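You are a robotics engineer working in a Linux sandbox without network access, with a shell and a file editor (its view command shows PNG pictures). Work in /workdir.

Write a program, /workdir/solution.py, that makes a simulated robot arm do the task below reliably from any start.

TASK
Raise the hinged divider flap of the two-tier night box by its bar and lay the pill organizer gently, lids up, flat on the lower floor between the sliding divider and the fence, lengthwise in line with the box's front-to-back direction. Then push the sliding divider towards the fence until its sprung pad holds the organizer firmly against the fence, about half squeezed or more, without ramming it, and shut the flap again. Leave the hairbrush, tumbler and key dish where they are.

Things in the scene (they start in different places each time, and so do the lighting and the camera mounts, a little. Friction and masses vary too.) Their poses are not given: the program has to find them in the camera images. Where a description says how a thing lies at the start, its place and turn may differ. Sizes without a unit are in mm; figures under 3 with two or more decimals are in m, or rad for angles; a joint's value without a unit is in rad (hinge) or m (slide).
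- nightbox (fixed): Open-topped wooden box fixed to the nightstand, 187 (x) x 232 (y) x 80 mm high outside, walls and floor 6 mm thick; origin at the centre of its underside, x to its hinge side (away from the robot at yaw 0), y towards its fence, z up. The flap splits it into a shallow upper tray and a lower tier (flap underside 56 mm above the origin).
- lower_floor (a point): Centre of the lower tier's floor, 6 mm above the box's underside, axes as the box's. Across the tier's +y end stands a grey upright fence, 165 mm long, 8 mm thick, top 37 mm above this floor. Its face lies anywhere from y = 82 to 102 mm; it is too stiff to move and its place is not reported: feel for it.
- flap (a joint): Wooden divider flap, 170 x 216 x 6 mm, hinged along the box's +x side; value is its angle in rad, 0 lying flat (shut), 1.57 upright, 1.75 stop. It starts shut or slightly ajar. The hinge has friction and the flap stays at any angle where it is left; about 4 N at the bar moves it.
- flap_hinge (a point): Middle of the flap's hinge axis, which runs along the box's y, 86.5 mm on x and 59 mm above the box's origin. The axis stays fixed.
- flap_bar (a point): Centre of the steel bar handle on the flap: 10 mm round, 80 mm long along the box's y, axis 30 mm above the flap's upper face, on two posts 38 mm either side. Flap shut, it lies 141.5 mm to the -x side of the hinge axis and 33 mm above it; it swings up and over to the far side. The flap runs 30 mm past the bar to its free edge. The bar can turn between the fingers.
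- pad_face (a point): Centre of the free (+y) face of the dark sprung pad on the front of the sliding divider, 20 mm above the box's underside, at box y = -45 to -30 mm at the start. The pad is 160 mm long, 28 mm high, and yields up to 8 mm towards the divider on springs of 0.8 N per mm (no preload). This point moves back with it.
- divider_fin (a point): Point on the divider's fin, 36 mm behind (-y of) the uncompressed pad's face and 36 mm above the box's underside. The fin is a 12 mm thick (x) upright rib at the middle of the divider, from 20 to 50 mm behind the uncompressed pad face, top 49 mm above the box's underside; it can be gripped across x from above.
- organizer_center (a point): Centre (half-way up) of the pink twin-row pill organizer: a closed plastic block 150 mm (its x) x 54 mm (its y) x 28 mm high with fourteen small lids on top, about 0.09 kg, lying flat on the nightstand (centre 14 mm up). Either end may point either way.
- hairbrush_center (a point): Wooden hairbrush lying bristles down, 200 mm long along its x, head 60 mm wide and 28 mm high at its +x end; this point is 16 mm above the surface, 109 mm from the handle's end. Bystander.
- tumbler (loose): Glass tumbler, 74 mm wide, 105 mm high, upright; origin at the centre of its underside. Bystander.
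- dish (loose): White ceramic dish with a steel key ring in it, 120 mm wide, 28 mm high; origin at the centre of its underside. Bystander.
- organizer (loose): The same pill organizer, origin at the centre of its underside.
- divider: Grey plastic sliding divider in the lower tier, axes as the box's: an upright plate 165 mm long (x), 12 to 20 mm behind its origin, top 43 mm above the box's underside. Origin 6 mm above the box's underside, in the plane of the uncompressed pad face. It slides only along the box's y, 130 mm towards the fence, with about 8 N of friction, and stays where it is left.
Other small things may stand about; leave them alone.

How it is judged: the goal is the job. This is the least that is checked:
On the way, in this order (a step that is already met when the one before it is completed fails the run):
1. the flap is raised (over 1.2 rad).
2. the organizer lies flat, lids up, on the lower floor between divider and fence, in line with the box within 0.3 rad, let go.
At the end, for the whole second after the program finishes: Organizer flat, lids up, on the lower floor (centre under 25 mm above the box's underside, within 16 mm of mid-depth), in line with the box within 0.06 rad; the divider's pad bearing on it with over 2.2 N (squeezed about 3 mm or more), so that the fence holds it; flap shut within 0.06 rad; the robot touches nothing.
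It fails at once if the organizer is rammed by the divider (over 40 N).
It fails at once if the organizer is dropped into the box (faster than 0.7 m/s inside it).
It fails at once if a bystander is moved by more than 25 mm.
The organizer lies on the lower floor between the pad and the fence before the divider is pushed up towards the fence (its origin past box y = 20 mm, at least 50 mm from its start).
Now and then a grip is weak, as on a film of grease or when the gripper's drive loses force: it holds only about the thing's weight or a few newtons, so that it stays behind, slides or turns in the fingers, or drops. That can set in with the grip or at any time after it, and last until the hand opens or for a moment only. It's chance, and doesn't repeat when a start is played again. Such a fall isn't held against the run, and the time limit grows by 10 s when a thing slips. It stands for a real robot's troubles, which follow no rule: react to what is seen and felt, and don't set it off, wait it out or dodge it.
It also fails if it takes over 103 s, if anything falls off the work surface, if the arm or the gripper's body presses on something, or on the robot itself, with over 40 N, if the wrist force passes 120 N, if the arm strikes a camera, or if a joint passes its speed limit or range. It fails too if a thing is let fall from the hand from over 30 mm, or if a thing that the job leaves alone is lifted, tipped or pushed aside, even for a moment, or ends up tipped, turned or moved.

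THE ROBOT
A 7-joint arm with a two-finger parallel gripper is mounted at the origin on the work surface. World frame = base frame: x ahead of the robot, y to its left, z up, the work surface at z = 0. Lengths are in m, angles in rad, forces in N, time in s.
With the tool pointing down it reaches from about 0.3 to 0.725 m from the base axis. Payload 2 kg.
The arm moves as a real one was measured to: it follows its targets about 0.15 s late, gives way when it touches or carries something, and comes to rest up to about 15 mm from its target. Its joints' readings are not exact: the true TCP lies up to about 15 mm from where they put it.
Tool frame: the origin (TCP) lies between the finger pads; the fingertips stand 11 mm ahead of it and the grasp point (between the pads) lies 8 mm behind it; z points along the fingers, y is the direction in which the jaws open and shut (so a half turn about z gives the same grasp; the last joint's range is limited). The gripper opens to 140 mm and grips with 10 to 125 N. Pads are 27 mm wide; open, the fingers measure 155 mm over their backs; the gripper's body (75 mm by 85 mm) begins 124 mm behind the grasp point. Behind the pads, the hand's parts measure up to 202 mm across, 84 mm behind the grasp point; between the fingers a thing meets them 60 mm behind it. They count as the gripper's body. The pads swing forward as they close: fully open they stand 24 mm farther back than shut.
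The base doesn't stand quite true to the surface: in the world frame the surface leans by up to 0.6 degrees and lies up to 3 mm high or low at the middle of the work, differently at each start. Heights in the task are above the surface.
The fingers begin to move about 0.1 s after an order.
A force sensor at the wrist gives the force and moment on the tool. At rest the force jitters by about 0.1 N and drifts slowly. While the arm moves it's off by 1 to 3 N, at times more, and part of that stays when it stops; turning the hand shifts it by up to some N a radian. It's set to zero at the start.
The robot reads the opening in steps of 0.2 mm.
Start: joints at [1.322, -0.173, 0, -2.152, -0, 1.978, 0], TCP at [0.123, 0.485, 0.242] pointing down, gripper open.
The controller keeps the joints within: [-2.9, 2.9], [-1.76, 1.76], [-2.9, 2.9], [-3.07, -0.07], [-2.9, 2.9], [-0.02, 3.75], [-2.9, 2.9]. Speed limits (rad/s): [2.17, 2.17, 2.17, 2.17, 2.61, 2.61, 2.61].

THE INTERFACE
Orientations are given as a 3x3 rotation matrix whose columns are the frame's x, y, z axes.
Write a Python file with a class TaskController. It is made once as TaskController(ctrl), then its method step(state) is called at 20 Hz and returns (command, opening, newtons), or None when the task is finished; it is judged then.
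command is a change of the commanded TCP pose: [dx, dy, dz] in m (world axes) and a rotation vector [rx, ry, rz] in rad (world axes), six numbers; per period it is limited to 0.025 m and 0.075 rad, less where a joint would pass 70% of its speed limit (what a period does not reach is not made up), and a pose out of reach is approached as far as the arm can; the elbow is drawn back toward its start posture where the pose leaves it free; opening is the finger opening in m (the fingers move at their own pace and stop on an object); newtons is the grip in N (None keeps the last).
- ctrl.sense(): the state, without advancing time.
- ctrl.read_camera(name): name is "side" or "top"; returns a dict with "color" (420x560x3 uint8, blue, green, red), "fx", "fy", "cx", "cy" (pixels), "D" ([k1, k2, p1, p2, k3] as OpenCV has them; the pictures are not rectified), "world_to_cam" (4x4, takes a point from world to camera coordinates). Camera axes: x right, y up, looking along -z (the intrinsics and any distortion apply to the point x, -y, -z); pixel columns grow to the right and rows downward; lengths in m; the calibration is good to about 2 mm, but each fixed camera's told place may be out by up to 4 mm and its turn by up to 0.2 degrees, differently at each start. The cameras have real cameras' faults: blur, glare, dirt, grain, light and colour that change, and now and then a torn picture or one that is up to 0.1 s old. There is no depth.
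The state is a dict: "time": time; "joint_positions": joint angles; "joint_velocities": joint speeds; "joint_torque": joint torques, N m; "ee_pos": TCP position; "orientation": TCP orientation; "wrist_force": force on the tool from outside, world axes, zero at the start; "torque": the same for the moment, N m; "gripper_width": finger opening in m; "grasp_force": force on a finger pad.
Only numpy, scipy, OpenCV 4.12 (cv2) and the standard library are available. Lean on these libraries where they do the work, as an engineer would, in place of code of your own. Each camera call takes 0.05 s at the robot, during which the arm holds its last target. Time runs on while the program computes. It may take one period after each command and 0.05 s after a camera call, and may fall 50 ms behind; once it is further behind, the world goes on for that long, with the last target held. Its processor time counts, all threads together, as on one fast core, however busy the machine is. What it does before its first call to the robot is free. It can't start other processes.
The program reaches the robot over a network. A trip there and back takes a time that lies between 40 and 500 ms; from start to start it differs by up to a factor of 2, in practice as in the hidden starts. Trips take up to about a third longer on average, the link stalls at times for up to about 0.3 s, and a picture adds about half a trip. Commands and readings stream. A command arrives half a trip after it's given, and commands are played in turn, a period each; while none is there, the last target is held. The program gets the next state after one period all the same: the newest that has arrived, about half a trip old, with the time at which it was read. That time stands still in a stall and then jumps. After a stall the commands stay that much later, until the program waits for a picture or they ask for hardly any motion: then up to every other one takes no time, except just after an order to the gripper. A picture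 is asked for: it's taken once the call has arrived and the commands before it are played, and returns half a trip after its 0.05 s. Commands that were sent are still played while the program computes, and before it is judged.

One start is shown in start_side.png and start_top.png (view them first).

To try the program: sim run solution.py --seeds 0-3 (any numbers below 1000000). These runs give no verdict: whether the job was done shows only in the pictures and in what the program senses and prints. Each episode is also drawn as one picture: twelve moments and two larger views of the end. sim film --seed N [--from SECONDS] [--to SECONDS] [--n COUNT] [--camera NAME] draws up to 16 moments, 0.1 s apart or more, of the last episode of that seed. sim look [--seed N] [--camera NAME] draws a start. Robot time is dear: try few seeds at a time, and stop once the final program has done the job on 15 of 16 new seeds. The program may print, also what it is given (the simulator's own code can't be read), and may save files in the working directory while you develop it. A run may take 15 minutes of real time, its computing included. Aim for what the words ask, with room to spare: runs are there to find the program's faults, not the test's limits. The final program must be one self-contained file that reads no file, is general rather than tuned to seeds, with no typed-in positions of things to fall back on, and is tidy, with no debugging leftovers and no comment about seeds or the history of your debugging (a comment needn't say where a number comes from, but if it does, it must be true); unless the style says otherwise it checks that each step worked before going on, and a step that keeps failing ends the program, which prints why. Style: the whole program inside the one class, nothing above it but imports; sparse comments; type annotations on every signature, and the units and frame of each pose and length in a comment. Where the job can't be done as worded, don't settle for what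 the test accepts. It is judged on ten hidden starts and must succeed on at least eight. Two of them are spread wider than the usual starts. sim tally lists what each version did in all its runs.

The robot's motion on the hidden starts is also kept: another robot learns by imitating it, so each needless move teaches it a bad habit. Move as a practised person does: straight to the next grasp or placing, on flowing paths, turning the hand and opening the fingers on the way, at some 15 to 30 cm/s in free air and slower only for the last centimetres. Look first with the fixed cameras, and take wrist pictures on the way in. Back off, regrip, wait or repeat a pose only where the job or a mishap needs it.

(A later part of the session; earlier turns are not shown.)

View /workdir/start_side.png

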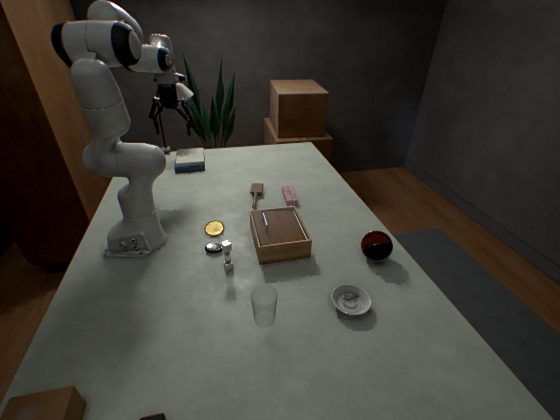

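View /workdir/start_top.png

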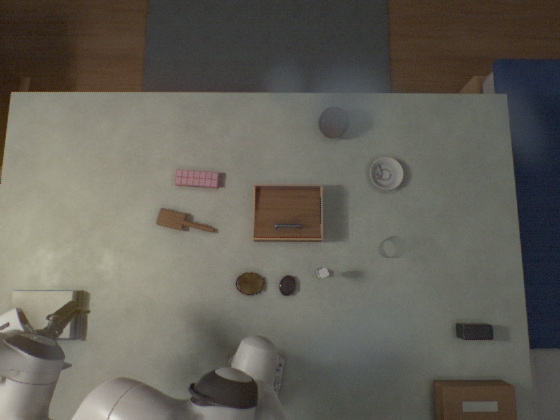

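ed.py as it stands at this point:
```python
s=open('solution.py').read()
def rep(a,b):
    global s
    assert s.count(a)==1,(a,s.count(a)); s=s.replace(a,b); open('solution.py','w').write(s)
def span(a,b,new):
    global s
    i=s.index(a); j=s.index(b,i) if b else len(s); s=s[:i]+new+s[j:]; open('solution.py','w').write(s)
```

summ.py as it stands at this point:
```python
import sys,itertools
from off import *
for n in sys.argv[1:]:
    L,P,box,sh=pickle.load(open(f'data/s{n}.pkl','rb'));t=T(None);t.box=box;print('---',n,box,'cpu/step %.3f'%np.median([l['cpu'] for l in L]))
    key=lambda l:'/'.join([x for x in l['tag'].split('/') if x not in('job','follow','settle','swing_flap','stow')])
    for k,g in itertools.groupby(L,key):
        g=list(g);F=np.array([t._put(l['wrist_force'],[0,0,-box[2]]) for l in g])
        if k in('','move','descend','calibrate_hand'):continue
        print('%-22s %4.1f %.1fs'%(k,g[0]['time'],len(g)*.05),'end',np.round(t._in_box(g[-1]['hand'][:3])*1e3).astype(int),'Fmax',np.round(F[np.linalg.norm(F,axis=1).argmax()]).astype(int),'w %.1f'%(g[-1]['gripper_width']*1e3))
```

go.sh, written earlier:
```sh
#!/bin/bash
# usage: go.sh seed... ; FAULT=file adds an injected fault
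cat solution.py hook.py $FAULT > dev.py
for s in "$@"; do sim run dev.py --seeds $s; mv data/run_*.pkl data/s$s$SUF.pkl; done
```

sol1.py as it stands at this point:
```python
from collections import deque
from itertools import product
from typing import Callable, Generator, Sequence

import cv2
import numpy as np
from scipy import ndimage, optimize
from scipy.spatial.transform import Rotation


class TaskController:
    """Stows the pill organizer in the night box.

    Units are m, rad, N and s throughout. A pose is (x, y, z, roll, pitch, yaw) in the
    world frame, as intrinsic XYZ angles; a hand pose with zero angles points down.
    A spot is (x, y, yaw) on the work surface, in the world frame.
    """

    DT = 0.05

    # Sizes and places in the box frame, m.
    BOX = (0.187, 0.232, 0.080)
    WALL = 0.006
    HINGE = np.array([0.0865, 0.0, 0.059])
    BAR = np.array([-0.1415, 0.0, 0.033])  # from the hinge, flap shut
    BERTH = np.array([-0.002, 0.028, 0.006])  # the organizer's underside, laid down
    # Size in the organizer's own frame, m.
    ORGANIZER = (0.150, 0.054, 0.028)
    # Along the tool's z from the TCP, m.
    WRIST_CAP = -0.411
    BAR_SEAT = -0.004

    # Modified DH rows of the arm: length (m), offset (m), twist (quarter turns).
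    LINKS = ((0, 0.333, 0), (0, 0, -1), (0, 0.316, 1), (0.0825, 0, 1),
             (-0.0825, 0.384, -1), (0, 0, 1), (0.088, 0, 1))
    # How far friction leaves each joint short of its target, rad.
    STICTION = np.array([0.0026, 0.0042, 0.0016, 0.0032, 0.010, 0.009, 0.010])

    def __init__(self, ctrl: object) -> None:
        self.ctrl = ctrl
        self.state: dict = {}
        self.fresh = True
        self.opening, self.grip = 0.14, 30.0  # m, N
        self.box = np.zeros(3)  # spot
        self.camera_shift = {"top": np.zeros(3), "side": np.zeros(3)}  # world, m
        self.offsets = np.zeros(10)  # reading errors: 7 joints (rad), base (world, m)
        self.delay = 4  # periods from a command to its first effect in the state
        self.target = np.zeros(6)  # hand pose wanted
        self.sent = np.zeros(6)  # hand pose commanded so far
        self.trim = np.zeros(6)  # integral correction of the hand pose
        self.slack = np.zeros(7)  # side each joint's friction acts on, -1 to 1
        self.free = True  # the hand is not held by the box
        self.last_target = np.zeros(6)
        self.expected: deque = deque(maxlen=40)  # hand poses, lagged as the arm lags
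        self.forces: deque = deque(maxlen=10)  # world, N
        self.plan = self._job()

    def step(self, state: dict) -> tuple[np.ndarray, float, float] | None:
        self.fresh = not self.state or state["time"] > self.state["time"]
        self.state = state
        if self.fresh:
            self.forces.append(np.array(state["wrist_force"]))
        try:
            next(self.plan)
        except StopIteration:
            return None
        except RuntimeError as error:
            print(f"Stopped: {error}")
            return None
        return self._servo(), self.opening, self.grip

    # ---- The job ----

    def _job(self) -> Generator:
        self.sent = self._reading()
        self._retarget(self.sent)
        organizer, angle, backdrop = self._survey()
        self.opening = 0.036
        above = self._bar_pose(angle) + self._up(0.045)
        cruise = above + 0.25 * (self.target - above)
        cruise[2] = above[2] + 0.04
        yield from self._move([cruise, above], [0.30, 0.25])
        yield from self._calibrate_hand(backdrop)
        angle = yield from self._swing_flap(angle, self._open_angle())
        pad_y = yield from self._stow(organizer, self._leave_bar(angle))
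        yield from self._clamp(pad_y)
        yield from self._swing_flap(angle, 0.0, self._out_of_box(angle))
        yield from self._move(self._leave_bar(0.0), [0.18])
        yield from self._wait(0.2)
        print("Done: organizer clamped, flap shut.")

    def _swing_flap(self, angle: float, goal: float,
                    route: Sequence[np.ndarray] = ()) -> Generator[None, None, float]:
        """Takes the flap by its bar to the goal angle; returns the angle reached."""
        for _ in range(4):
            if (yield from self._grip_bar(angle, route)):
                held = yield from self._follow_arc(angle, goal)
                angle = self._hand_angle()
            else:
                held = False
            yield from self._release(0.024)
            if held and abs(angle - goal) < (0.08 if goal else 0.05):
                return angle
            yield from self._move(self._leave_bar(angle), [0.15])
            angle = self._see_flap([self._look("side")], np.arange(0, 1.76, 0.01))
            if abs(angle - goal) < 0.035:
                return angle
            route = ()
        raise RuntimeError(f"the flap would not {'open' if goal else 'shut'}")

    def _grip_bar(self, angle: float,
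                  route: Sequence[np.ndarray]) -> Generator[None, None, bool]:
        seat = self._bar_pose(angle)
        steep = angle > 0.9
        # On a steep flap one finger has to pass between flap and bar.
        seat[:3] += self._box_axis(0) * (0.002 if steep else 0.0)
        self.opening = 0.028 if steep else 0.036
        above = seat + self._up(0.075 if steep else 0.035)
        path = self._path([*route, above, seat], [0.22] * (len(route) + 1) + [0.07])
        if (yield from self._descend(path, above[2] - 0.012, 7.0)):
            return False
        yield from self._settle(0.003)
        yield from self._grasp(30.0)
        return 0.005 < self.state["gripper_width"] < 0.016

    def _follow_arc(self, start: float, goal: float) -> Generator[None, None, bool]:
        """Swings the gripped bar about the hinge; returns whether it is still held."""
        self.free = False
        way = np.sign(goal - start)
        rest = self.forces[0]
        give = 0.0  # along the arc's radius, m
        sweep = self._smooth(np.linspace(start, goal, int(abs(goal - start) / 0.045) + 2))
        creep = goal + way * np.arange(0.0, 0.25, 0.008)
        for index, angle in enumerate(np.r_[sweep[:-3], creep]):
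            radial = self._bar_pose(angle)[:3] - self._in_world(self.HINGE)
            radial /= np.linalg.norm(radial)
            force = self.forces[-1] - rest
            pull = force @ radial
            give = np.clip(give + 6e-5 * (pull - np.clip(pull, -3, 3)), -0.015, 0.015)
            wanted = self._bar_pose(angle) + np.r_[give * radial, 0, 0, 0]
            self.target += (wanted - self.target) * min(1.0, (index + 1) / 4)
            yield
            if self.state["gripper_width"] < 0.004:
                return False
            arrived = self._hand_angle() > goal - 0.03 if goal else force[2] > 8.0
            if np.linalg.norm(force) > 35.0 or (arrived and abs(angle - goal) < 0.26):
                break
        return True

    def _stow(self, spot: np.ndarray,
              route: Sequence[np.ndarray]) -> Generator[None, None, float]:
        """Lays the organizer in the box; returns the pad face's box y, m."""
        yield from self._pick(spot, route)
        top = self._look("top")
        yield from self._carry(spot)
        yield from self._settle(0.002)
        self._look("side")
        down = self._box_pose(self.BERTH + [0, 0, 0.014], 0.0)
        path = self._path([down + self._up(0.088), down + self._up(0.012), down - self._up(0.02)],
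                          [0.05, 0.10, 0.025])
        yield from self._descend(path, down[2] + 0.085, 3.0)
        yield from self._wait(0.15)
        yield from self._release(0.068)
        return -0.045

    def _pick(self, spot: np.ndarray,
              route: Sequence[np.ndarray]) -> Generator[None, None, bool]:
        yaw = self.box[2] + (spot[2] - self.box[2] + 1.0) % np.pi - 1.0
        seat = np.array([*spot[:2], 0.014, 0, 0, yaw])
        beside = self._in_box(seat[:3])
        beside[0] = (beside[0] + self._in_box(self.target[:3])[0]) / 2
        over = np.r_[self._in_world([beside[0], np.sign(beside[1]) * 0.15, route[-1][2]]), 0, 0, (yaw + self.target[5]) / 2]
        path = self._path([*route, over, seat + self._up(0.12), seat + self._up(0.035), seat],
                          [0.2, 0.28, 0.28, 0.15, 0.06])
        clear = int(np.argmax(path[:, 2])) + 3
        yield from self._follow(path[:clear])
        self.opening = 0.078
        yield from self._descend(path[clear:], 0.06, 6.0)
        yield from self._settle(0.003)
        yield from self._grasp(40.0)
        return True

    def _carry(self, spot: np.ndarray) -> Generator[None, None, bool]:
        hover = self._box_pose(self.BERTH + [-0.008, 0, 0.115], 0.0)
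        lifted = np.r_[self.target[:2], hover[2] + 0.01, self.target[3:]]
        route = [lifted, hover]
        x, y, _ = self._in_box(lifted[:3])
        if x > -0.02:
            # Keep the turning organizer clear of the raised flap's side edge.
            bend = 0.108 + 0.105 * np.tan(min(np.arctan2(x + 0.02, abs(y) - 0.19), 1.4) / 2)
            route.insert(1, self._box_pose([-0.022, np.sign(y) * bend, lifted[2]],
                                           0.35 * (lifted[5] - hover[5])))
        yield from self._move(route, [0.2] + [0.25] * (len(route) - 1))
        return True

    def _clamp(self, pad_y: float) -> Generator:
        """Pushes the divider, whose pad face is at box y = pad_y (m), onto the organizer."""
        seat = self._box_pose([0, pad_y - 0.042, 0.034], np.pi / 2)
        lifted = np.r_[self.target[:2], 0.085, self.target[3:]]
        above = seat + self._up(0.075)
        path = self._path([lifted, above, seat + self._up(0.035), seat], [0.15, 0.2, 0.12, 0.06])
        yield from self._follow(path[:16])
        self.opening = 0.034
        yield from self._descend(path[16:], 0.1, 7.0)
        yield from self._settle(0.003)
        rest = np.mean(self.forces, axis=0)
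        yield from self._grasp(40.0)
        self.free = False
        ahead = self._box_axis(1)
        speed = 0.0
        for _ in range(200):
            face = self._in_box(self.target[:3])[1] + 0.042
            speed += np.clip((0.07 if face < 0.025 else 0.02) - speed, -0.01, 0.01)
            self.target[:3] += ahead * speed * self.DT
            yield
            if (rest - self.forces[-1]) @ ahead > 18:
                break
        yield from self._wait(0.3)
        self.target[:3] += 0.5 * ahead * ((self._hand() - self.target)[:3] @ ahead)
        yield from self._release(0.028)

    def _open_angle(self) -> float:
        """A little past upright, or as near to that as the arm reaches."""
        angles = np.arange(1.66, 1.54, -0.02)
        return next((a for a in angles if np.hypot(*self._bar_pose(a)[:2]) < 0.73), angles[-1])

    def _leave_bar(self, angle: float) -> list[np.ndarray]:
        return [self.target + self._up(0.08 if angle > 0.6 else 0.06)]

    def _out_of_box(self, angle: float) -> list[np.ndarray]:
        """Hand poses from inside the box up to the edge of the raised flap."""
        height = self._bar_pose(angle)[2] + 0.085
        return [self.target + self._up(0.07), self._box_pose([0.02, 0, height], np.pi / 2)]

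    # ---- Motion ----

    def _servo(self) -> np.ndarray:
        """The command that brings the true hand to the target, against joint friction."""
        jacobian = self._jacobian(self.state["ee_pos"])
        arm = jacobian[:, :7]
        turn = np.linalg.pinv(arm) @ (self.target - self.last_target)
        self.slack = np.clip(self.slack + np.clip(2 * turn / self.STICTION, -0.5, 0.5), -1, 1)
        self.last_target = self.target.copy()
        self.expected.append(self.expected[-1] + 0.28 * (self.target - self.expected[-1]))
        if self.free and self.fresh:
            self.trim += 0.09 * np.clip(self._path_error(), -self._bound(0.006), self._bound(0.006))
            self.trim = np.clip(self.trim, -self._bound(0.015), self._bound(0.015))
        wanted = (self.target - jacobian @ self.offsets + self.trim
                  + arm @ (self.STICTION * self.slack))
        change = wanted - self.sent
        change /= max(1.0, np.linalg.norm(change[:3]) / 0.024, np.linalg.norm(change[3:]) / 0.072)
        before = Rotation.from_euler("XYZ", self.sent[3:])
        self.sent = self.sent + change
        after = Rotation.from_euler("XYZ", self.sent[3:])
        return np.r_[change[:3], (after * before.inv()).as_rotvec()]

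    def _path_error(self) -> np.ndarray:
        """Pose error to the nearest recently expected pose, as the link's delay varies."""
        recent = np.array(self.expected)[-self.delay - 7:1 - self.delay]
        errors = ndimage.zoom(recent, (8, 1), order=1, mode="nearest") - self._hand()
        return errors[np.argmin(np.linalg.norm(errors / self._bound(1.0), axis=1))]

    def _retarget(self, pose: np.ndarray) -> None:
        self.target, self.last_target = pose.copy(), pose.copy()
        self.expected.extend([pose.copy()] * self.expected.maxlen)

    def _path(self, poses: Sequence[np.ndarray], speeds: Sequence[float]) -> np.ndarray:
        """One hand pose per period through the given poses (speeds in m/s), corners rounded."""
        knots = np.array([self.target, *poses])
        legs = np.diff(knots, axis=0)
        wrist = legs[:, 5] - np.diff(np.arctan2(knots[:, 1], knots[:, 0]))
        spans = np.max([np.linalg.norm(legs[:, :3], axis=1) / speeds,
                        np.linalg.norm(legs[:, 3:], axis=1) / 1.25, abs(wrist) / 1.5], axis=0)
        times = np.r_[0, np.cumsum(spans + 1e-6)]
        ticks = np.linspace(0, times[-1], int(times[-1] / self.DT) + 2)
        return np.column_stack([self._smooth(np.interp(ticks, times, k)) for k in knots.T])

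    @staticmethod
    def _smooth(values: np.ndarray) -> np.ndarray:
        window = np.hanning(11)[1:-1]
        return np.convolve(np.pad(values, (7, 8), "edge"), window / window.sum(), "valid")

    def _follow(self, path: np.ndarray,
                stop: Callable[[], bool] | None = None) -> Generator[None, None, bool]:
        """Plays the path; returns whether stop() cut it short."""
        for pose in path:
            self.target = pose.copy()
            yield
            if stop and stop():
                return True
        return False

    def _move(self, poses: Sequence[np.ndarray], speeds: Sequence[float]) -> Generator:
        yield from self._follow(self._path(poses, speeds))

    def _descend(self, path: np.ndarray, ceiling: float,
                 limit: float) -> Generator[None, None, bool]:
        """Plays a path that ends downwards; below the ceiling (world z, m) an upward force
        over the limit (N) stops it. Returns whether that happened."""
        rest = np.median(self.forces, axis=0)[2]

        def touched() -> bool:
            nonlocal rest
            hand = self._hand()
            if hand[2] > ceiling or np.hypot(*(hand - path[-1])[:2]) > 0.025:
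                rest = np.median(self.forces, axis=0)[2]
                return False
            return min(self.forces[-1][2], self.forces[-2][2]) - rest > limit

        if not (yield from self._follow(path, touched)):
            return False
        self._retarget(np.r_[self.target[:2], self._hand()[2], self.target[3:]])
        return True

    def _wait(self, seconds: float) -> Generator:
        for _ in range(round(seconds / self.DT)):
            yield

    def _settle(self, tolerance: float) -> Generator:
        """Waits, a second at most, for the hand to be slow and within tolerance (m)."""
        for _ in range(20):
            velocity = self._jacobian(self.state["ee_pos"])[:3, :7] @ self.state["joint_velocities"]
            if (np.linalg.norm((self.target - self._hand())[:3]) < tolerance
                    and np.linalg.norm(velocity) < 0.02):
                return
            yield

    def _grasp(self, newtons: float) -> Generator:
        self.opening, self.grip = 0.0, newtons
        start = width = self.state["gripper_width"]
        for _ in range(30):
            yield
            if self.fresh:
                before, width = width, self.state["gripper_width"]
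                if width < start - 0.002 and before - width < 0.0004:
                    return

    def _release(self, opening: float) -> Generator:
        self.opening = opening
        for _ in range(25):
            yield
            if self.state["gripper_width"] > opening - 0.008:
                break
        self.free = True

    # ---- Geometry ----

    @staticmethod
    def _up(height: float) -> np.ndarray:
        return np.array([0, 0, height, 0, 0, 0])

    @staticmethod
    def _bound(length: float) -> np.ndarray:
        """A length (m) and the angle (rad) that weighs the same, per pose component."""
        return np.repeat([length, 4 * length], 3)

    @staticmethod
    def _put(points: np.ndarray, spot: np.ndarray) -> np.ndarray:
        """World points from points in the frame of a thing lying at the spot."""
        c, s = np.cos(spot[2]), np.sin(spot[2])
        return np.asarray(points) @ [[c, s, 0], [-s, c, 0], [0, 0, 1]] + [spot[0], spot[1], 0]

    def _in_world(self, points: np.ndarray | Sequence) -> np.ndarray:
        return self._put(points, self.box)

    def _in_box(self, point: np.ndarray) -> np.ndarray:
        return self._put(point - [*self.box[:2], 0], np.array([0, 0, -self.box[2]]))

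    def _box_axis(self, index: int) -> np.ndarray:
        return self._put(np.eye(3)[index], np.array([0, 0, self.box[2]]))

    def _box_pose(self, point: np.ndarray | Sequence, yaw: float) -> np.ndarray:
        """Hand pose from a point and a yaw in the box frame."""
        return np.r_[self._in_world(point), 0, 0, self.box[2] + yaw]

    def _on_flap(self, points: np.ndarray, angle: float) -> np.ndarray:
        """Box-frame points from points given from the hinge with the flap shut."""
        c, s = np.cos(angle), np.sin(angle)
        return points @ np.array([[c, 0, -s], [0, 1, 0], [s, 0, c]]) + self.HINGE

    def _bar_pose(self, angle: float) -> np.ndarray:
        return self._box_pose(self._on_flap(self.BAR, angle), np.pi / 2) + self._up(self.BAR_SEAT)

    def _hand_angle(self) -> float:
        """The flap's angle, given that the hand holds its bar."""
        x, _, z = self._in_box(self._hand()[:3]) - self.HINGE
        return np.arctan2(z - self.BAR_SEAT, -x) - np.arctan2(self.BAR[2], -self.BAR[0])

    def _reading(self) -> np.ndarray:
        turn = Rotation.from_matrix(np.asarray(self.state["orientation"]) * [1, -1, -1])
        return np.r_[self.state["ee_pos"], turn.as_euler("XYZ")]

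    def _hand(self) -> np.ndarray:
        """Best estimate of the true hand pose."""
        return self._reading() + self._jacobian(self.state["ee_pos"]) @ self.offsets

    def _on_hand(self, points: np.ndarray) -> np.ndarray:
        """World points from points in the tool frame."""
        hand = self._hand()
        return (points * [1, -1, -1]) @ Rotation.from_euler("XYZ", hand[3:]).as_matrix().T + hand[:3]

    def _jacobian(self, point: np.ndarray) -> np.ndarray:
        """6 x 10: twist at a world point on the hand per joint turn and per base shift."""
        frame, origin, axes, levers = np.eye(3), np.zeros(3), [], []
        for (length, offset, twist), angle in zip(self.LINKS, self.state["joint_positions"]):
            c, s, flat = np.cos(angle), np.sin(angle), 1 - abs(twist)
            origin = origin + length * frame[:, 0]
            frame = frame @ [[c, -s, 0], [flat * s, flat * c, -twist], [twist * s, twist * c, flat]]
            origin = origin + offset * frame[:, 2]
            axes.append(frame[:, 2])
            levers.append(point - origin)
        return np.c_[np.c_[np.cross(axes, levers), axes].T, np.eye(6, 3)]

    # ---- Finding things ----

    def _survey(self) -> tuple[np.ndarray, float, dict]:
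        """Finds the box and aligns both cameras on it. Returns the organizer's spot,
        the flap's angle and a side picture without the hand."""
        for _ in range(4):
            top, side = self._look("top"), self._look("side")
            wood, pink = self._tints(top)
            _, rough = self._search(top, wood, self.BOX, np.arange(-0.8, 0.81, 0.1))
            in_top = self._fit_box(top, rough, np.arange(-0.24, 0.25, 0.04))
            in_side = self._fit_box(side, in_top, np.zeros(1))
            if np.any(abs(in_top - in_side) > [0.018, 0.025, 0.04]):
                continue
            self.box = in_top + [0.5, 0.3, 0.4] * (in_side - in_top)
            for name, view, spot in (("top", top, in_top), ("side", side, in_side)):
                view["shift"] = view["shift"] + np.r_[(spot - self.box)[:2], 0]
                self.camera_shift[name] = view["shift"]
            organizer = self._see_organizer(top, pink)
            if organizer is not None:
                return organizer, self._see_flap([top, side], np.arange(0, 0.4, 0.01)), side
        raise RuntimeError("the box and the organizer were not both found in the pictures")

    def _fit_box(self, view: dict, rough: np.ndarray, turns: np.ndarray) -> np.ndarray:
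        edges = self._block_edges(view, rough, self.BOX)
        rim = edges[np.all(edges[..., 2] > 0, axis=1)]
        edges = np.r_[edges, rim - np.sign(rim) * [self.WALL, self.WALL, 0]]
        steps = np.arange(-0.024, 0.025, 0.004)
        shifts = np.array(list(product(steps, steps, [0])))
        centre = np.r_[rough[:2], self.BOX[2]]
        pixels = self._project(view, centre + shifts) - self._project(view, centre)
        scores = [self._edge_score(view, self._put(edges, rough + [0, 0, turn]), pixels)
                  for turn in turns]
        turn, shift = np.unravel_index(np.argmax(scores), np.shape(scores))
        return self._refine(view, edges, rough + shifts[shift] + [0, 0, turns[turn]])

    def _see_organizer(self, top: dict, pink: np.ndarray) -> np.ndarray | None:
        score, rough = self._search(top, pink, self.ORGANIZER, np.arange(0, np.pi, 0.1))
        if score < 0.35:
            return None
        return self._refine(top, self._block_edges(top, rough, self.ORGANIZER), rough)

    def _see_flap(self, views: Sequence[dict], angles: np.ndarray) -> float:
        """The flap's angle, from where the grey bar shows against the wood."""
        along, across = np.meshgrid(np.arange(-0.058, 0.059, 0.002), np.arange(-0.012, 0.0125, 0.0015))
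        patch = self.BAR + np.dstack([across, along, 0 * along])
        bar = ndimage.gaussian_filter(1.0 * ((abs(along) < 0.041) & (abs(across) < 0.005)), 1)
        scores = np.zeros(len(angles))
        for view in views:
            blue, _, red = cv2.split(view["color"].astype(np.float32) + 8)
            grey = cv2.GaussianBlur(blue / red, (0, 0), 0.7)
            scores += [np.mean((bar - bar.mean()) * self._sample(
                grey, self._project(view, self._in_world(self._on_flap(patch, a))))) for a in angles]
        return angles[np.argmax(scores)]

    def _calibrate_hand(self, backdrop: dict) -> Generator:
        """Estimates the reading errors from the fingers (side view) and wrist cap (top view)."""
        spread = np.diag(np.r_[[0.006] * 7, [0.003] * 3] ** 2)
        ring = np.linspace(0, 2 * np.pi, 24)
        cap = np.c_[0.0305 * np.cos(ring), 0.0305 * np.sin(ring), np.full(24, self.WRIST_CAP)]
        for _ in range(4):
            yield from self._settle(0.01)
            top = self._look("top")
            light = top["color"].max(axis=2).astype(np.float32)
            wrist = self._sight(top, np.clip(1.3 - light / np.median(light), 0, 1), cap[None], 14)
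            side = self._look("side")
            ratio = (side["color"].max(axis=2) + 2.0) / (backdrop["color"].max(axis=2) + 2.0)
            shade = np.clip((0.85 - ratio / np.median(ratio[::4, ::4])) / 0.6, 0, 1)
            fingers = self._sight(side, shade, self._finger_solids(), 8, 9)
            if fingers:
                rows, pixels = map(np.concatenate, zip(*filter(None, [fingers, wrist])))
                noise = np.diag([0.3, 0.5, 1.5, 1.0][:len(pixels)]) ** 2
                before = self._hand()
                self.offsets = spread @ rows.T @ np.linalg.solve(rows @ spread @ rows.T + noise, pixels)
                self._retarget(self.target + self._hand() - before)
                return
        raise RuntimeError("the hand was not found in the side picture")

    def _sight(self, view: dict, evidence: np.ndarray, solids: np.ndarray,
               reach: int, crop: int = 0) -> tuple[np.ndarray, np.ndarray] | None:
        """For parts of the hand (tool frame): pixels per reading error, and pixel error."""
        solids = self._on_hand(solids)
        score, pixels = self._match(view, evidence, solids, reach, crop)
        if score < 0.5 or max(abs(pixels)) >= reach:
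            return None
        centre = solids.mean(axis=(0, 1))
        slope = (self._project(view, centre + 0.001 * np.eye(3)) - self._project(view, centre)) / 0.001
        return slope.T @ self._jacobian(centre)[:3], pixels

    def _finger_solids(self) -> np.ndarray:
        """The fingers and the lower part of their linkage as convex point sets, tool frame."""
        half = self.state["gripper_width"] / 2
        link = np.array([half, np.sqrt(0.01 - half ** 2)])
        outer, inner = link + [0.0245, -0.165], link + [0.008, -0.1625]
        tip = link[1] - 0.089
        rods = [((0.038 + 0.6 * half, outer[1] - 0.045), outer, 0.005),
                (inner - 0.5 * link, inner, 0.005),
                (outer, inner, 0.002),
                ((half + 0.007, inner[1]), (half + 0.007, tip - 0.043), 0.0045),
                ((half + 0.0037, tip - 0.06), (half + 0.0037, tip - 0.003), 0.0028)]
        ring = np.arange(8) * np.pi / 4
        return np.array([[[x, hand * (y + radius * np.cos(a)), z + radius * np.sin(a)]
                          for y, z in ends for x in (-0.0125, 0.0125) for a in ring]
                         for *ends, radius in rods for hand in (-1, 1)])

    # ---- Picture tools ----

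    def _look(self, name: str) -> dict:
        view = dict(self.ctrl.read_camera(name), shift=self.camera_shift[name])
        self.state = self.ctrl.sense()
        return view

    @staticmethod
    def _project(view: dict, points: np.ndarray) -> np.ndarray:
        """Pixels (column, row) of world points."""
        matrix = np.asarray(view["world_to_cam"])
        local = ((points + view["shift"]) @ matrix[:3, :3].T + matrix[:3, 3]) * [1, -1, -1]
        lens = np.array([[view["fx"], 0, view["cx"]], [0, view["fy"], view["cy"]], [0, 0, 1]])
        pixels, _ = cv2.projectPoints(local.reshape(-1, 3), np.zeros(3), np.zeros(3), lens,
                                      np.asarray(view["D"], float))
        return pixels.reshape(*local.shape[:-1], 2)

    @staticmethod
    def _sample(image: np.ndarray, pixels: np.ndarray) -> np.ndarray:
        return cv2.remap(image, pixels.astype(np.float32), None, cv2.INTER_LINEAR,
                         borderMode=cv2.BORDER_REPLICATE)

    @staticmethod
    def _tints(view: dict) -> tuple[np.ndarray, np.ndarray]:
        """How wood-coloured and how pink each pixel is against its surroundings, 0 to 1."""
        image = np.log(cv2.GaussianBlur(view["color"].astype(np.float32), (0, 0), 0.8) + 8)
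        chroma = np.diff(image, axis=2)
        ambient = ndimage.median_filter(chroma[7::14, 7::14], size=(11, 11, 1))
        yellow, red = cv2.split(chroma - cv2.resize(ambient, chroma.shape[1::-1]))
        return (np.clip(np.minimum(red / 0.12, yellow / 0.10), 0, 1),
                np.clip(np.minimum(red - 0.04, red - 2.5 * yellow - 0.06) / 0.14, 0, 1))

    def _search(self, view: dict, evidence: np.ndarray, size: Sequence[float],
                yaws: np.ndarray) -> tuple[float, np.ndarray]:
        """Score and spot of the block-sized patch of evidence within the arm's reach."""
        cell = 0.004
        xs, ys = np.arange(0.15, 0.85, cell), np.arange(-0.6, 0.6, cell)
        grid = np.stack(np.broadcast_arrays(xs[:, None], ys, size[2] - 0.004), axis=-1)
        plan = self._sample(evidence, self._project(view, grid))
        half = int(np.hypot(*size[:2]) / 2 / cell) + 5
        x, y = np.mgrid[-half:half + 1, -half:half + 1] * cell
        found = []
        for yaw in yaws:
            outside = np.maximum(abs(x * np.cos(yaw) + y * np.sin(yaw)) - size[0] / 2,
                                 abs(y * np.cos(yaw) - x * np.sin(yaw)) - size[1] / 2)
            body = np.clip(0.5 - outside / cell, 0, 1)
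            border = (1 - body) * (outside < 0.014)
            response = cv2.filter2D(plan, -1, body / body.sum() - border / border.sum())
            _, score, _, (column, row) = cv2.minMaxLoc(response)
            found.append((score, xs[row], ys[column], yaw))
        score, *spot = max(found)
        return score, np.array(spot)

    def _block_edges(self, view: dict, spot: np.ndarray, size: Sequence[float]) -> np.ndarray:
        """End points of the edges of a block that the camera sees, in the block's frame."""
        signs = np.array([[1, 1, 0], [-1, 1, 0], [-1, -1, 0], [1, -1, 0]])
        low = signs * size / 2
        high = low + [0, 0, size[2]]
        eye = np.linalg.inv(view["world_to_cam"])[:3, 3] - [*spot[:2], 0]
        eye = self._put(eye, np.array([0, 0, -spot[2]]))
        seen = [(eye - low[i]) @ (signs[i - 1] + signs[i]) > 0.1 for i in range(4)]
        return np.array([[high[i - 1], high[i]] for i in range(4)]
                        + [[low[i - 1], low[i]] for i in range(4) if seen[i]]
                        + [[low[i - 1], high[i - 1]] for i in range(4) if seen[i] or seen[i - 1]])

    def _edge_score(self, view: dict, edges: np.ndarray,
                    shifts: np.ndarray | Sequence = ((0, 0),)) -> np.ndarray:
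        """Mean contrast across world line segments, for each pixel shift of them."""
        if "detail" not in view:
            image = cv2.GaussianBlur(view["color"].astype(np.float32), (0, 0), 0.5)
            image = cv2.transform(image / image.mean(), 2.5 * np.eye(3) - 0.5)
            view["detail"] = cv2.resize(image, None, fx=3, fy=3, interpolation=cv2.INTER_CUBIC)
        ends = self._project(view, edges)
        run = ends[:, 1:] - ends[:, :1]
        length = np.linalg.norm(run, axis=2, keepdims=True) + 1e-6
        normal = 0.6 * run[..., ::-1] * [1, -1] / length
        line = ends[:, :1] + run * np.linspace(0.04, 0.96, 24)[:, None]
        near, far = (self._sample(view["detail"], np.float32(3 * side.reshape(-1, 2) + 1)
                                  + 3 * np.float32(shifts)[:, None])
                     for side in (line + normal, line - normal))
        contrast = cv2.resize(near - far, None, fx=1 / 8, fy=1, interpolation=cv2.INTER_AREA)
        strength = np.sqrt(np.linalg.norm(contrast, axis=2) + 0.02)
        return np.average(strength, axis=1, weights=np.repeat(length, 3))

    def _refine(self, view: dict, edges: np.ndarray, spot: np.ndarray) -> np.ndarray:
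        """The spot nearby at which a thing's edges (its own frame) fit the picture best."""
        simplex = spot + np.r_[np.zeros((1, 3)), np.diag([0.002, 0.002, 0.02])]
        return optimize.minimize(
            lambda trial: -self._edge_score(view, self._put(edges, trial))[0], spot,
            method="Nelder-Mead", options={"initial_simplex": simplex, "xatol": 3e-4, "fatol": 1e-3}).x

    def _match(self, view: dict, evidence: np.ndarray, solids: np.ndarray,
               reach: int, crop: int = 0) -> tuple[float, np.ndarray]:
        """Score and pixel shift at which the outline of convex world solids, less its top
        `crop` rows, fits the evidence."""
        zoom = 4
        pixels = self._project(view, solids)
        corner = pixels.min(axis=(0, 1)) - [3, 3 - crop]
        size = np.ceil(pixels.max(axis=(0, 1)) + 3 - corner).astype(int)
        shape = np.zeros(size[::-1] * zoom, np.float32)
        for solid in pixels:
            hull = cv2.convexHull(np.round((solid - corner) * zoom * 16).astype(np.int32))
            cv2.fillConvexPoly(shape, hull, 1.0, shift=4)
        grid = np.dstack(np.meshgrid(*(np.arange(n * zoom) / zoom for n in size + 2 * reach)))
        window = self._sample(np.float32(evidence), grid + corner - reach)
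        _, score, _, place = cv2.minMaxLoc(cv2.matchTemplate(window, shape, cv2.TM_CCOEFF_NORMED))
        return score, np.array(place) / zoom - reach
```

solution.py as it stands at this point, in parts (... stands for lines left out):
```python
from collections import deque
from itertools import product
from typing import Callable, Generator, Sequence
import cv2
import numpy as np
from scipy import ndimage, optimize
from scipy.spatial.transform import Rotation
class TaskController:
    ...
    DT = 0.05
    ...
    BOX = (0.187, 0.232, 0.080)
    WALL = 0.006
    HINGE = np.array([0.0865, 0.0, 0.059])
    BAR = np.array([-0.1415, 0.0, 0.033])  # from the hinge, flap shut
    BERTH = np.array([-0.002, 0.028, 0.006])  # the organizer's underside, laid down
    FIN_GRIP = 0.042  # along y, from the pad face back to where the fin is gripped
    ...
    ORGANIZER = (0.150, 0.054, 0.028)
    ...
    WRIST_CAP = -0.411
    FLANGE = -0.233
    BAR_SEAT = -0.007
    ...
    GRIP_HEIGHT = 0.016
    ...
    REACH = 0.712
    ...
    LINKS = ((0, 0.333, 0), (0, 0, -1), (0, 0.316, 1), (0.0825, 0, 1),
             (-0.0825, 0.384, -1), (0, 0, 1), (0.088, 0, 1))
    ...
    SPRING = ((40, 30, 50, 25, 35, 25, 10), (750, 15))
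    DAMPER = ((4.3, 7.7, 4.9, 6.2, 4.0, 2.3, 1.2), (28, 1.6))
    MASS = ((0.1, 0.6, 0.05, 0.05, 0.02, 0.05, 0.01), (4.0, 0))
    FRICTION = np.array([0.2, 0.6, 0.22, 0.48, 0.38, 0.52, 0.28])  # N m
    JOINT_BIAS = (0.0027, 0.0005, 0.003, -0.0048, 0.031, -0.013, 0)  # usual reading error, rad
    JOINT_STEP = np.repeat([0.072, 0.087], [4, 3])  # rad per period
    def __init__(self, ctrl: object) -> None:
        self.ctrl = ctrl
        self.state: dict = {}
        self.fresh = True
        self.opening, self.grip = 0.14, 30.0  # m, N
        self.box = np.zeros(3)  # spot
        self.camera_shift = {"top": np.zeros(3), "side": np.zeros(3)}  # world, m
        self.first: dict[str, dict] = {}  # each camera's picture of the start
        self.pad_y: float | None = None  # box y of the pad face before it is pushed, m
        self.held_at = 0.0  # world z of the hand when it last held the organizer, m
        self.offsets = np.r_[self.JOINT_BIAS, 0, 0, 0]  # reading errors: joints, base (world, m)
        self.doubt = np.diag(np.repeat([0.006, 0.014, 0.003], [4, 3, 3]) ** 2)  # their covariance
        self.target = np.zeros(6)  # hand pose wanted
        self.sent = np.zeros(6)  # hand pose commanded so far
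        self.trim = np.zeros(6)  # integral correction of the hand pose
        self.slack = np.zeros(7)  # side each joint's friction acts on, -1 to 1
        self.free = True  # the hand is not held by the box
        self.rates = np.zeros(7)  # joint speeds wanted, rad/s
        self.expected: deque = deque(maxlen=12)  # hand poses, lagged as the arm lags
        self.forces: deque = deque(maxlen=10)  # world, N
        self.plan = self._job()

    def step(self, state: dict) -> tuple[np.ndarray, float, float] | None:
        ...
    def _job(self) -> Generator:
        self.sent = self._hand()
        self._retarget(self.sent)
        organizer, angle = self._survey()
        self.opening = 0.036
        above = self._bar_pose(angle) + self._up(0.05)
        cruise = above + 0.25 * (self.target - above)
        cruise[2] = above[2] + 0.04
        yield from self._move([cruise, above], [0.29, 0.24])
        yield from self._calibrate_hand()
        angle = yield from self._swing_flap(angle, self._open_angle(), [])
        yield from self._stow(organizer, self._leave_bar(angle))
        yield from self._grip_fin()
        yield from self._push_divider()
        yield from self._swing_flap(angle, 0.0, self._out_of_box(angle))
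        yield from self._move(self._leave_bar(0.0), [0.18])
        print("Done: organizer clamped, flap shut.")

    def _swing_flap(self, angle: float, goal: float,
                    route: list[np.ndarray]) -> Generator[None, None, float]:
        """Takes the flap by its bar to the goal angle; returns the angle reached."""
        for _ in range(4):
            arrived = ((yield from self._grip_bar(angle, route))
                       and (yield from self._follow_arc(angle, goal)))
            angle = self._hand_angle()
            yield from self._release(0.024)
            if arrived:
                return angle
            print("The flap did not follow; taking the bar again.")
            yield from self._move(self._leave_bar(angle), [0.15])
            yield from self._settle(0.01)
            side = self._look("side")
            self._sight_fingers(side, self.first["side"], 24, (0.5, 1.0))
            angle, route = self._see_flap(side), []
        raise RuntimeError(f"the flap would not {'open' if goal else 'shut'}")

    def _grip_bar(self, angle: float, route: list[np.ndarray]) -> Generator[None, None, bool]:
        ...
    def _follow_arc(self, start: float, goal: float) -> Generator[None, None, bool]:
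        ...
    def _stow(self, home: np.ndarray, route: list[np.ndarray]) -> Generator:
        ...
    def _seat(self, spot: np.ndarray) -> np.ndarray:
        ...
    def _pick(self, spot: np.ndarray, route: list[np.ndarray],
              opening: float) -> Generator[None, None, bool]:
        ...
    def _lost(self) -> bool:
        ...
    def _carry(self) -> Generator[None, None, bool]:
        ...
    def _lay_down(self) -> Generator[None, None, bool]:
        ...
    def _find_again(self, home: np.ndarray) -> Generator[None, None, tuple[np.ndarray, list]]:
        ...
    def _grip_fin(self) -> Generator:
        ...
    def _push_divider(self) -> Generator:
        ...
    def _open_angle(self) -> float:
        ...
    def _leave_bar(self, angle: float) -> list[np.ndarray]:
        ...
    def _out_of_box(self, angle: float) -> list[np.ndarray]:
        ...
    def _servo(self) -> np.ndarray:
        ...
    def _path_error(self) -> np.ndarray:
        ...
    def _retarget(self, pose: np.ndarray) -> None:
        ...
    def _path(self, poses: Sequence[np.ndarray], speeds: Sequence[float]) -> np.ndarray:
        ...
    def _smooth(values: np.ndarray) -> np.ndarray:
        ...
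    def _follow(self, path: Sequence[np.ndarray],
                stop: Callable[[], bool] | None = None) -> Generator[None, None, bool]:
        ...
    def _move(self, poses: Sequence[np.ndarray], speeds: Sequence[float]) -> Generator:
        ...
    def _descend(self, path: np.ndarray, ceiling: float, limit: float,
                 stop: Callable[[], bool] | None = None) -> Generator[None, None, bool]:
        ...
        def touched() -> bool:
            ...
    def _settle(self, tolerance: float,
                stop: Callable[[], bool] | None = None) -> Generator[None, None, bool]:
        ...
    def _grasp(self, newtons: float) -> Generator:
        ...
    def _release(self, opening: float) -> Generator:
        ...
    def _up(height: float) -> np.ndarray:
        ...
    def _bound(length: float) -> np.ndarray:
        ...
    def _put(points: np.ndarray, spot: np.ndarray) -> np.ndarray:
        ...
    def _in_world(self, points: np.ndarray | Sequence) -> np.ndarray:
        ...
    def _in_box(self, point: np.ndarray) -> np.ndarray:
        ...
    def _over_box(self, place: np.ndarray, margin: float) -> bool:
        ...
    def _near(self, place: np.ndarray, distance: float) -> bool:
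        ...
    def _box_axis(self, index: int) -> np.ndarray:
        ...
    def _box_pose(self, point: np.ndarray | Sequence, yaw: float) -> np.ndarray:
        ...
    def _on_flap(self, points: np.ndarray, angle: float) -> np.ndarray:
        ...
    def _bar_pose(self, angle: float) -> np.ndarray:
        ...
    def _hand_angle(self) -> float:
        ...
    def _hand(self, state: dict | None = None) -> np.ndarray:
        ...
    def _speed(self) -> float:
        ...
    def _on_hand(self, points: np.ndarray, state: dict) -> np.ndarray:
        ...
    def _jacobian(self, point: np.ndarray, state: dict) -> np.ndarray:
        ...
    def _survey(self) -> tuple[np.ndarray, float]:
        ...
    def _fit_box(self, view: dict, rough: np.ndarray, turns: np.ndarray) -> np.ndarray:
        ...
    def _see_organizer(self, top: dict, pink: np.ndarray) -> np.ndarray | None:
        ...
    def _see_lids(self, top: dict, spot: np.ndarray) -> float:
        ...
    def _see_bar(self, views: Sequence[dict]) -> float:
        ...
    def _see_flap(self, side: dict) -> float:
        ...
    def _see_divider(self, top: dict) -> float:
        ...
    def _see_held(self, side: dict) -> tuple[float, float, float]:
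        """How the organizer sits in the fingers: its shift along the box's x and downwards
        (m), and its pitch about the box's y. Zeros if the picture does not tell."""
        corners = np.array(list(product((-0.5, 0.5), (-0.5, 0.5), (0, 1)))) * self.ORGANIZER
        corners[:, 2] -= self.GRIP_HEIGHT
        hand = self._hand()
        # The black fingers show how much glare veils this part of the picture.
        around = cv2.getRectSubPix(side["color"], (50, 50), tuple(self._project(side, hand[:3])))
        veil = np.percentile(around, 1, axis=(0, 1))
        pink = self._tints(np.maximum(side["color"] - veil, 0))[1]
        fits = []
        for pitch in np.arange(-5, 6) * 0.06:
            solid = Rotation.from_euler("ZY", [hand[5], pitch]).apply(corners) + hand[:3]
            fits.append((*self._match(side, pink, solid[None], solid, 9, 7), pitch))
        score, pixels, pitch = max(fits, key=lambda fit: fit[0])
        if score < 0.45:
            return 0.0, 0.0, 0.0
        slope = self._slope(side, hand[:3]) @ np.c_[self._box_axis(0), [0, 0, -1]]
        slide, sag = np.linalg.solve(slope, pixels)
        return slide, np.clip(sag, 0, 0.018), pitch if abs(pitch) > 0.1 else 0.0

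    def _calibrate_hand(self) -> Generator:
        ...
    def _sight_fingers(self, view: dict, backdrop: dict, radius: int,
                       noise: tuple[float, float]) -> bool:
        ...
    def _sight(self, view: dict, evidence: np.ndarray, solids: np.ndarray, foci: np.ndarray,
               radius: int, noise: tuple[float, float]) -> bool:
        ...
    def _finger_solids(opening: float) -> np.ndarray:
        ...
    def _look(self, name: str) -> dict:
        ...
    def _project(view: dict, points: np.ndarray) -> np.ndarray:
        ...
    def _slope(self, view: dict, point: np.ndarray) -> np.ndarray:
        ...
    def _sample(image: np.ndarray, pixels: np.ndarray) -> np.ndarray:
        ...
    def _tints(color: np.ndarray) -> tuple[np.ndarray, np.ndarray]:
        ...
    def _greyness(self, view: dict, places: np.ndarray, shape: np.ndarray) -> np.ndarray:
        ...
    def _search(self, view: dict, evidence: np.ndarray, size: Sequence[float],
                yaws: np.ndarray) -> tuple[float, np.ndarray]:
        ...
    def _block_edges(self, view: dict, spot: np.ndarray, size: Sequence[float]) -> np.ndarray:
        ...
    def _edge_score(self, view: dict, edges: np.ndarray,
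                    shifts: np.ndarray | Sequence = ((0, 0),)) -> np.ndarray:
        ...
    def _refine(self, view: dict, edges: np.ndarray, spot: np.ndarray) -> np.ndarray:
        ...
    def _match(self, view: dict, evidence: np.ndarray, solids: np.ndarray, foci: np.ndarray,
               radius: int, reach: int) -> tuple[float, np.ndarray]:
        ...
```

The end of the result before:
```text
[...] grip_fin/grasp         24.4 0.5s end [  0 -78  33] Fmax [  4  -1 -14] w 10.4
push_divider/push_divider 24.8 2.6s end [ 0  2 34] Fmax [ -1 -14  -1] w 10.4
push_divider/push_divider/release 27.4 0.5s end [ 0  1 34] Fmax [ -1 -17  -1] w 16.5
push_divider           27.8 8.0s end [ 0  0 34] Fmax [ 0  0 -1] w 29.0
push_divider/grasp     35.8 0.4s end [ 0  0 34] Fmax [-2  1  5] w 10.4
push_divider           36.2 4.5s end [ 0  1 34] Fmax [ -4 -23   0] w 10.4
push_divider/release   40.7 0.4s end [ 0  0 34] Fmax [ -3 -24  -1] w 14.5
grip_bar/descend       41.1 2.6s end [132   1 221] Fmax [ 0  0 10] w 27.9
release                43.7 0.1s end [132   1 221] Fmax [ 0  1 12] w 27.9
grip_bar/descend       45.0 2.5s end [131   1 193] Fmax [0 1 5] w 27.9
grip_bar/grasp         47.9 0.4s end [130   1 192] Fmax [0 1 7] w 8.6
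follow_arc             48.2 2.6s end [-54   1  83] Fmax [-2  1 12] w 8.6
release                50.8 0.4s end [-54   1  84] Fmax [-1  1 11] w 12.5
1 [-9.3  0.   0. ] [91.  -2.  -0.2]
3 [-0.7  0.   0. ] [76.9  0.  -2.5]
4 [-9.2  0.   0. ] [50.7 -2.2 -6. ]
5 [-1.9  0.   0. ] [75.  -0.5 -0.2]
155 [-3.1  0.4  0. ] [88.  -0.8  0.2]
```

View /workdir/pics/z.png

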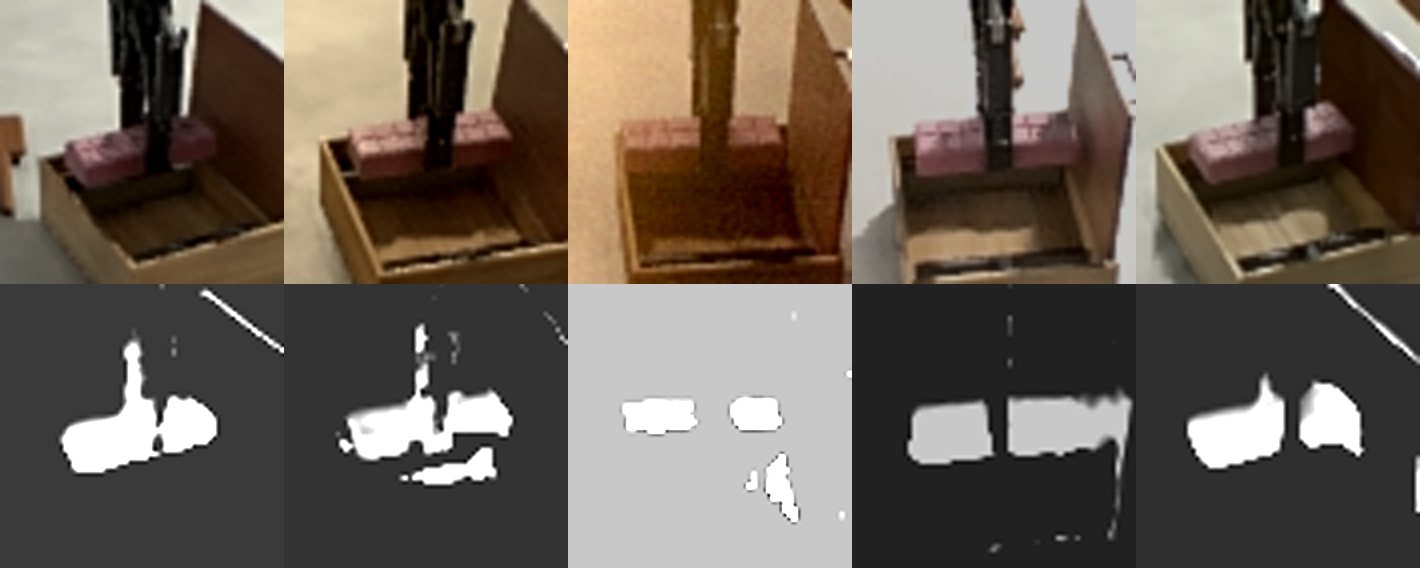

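```bash
cd /workdir; python3 - <<'E'
from ed import *
rep("        self.sent = self._hand()\n        self._retarget(self.sent)\n","        self.sent = self._hand()\n        self.offsets[:7] = self.JOINT_BIAS\n        self._retarget(self._hand())\n")
rep("np.r_[self.JOINT_BIAS, 0, 0, 0]  # reading errors: joints, base (world, m)","np.zeros(10)  # reading errors: 7 joints (rad), base (world, m)")
rep('''            side = self._look("side")
            self._sight_fingers(side, self.first["side"], 24, (0.5, 1.0))
            angle, route = self._see_flap(side), []''','''            angle, route = self._see_flap(self._look("side")), []''')
rep("slide, sag = np.linalg.solve(slope, pixels)","slide, sag = np.linalg.solve(slope, pixels) * min(1.0, (score - 0.35) / 0.3)")
E
FAULT="touch.py" ./go.sh 155 125 123| grep -v fit_box; python3 summ.py 155 125 123
```

```text
seed 155: ran (38.25 s, 0.5 s of it while the program computed)
  peaks (forces smoothed over 0.04 s; joint_speed as a share of its limit): {'wrist_N': 18.54, 'joint_speed': 0.52}
  printed:
    0.3 _see_organizer [0.5344 0.2352 0.6981]
    0.3 _see_bar 0.1
    match r24 0.90 [ 0.25 -0.75]
    match r19 0.82 [-0.5  -0.25]
    match r10 0.45 [ 2.25 -2.  ]
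    12.4 _see_divider -0.03699999999999999
    15.4 _see_held [0.0021 0.0016 0.    ]
    Done: organizer clamped, flap shut.
    Z ERR (est-true) 2.1
    Y ERR -2.6
seed 155 drawn, picture: /workdir/pics/film_13_155.png
1 run
seed 125: ran (38.49 s, 0.48 s of it while the program computed)
  peaks (forces smoothed over 0.04 s; joint_speed as a share of its limit): {'wrist_N': 20.65, 'joint_speed': 0.58}
  printed:
    0.4 _see_organizer [0.6769 0.2063 0.056 ]
    0.4 _see_bar 0.02
    match r24 0.83 [ 0.   -0.25]
    match r19 0.71 [0.5  0.75]
    match r10 0.34 [-5.25 -6.25]
    11.6 _see_divider -0.045
    14.7 _see_held [-0.0011  0.0059  0.    ]
    Done: organizer clamped, flap shut.
    Z ERR (est-true) -0.4
    Y ERR 2.9
seed 125 drawn, picture: /workdir/pics/film_14_125.png
1 run
seed 123: ran (42.37 s, 0.57 s of it while the program computed)
  peaks (forces smoothed over 0.04 s; joint_speed as a share of its limit): {'wrist_N': 21.47, 'joint_speed': 0.59}
  printed:
    0.5 _see_organizer [0.6759 0.2135 0.039 ]
    0.5 _see_bar 0.02
    match r24 0.85 [ 1.  -0.5]
    match r19 0.63 [-0.75  0.75]
    match r10 0.47 [ 6.5 -0.5]
    14.4 _see_divider -0.03799999999999999
    18.3 _see_held [-0.0018  0.002   0.    ]
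    Done: organizer clamped, flap shut.
    Z ERR (est-true) 0.1
    Y ERR -0.7
seed 123 drawn, picture: /workdir/pics/film_15_123.png
1 run
--- 155 [ 0.6131 -0.1094  0.0688] cpu/step 0.003
grip_bar/descend        4.1 1.2s end [-52   1 104] Fmax [-1  1 -1] w 36.0
grip_bar/grasp          5.8 0.4s end [-50   2  99] Fmax [-7  2  5] w 8.2
follow_arc              6.2 2.1s end [115   2 197] Fmax [-6  2  7] w 8.2
release                 8.3 0.4s end [116   2 197] Fmax [-4  2  5] w 12.4
pick                    8.7 0.6s end [122   1 211] Fmax [ 0  1 -3] w 24.0
pick/descend            9.2 2.9s end [-55 351  18] Fmax [3 0 2] w 82.0
pick                   12.2 0.1s end [-55 351  16] Fmax [ 0  0 -1] w 82.0
pick/grasp             12.2 0.2s end [-55 351  16] Fmax [ 0 -2  2] w 52.8
carry                  12.6 2.4s end [ -9  61 118] Fmax [ 0  0 -3] w 53.3
lay_down               14.9 0.2s end [ -2  30 113] Fmax [ 0 -3 -2] w 52.1
lay_down/descend       15.2 2.0s end [-5 28 23] Fmax [-2  0  5] w 52.1
lay_down/release       17.5 0.4s end [-5 28 23] Fmax [-1 -1  9] w 54.4
grip_fin               17.8 0.5s end [-4 30 24] Fmax [ 0  0 -1] w 68.0
grip_fin/descend       18.3 2.7s end [ -1 -78  36] Fmax [2 0 0] w 34.0
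grip_fin/grasp         20.9 0.5s end [  0 -78  34] Fmax [-2  1  1] w 10.4
push_divider           21.4 2.7s end [ 0  2 34] Fmax [ -1 -16   1] w 10.4
push_divider/release   24.0 0.5s end [ 0  1 34] Fmax [ -1 -18   1] w 12.7
grip_bar/descend       24.5 3.0s end [118  -1 196] Fmax [-3  1  3] w 27.9
grip_bar/grasp         27.4 0.5s end [118   0 192] Fmax [0 1 0] w 8.4
follow_arc             27.9 2.6s end [-55   0  81] Fmax [-6 -1 14] w 8.4
release                30.5 0.5s end [-55   0  81] Fmax [-2 -1 11] w 9.3
--- 125 [ 0.4918  0.0108 -0.1627] cpu/step 0.003
grip_bar/descend        3.5 1.2s end [-54   0  92] Fmax [-1 -1  1] w 36.0
grip_bar/grasp          5.2 0.5s end [-53  -1  88] Fmax [ 11   0 -11] w 8.1
follow_arc              5.6 2.2s end [130  -1 198] Fmax [-7 -2 11] w 8.1
release                 7.8 0.4s end [131  -1 198] Fmax [-3 -1  7] w 8.1
pick                    8.3 0.6s end [135   2 210] Fmax [ 1  0 -2] w 24.0
pick/descend            8.9 2.5s end [152 222  19] Fmax [ 0 -2  2] w 82.0
pick                   11.3 0.1s end [152 222  17] Fmax [ 0 -1  0] w 82.0
pick/grasp             11.3 0.2s end [152 223  16] Fmax [ 0 -2  1] w 52.3
carry                  11.8 2.5s end [ -8  62 117] Fmax [-3 -2 -1] w 52.3
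lay_down               14.3 0.2s end [ -4  37 115] Fmax [ 0 -4 -3] w 52.3
lay_down/descend       14.5 2.4s end [-1 27 20] Fmax [ 0 -1  4] w 52.3
lay_down/release       17.1 0.4s end [-1 28 20] Fmax [-2 -2 12] w 54.6
grip_fin               17.5 0.5s end [ 0 28 21] Fmax [ 0 -1  1] w 68.0
grip_fin/descend       18.0 2.7s end [ -1 -88  37] Fmax [-1 -2  1] w 34.0
grip_fin/grasp         20.6 0.5s end [  2 -87  34] Fmax [-4  0  9] w 10.2
push_divider           21.1 3.0s end [ 2  5 35] Fmax [  1 -16   2] w 10.2
push_divider/release   24.1 0.5s end [ 2  5 35] Fmax [  1 -20   2] w 12.5
grip_bar/descend       24.6 3.1s end [131  -1 193] Fmax [-3 -1  3] w 27.9
grip_bar/grasp         27.7 0.5s end [132  -1 191] Fmax [0 0 3] w 8.2
follow_arc             28.1 2.8s end [-53  -2  81] Fmax [-7  1 23] w 8.2
release                30.9 0.5s end [-53  -2  81] Fmax [-3  1 13] w 9.1
--- 123 [ 0.4278 -0.2558 -0.1579] cpu/step 0.003
grip_bar/descend        4.4 1.2s end [-55   0  90] Fmax [-1 -1  0] w 36.0
grip_bar/grasp          6.3 0.6s end [-55  -1  88] Fmax [ 2 -1 -1] w 8.1
follow_arc              6.8 2.4s end [128  -1 196] Fmax [-4  0 11] w 8.1
release                 9.2 0.6s end [129  -1 196] Fmax [-2  0  7] w 8.1
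pick                    9.8 0.6s end [131   2 195] Fmax [-1  0 -1] w 24.0
pick/descend           10.4 3.5s end [172 503  20] Fmax [ 0 -1  3] w 82.0
pick                   13.8 0.1s end [172 503  17] Fmax [ 1 -1 -1] w 82.0
pick/grasp             13.9 0.2s end [172 503  15] Fmax [ 0 -2  2] w 52.8
carry                  14.5 3.2s end [-12  76 121] Fmax [ 3  2 -1] w 52.3
lay_down               17.7 0.3s end [ -4  31 114] Fmax [ 1 -3 -2] w 52.3
lay_down/descend       18.0 2.2s end [ 0 28 20] Fmax [-6  3 26] w 52.3
lay_down/release       20.6 0.4s end [ 1 28 20] Fmax [-1  0 13] w 54.6
grip_fin               20.9 0.5s end [ 2 28 22] Fmax [ 1 -1 -1] w 68.0
grip_fin/descend       21.4 2.7s end [ -2 -81  36] Fmax [ 0 -2  2] w 34.0
grip_fin/grasp         24.0 0.5s end [  0 -80  33] Fmax [-4 -1  1] w 10.2
push_divider           24.5 2.7s end [-1  2 34] Fmax [ -1 -17   0] w 10.2
push_divider/release   27.2 0.6s end [-1  2 33] Fmax [ -1 -22  -1] w 20.2
grip_bar/descend       27.8 3.1s end [130   2 194] Fmax [ 0 -1 -3] w 27.9
grip_bar/grasp         30.9 0.6s end [131   3 191] Fmax [-2 -1  1] w 8.2
follow_arc             31.5 2.8s end [-55   3  81] Fmax [-6  5 22] w 8.2
release                34.3 0.6s end [-55   3  81] Fmax [-2  3 14] w 8.2
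```

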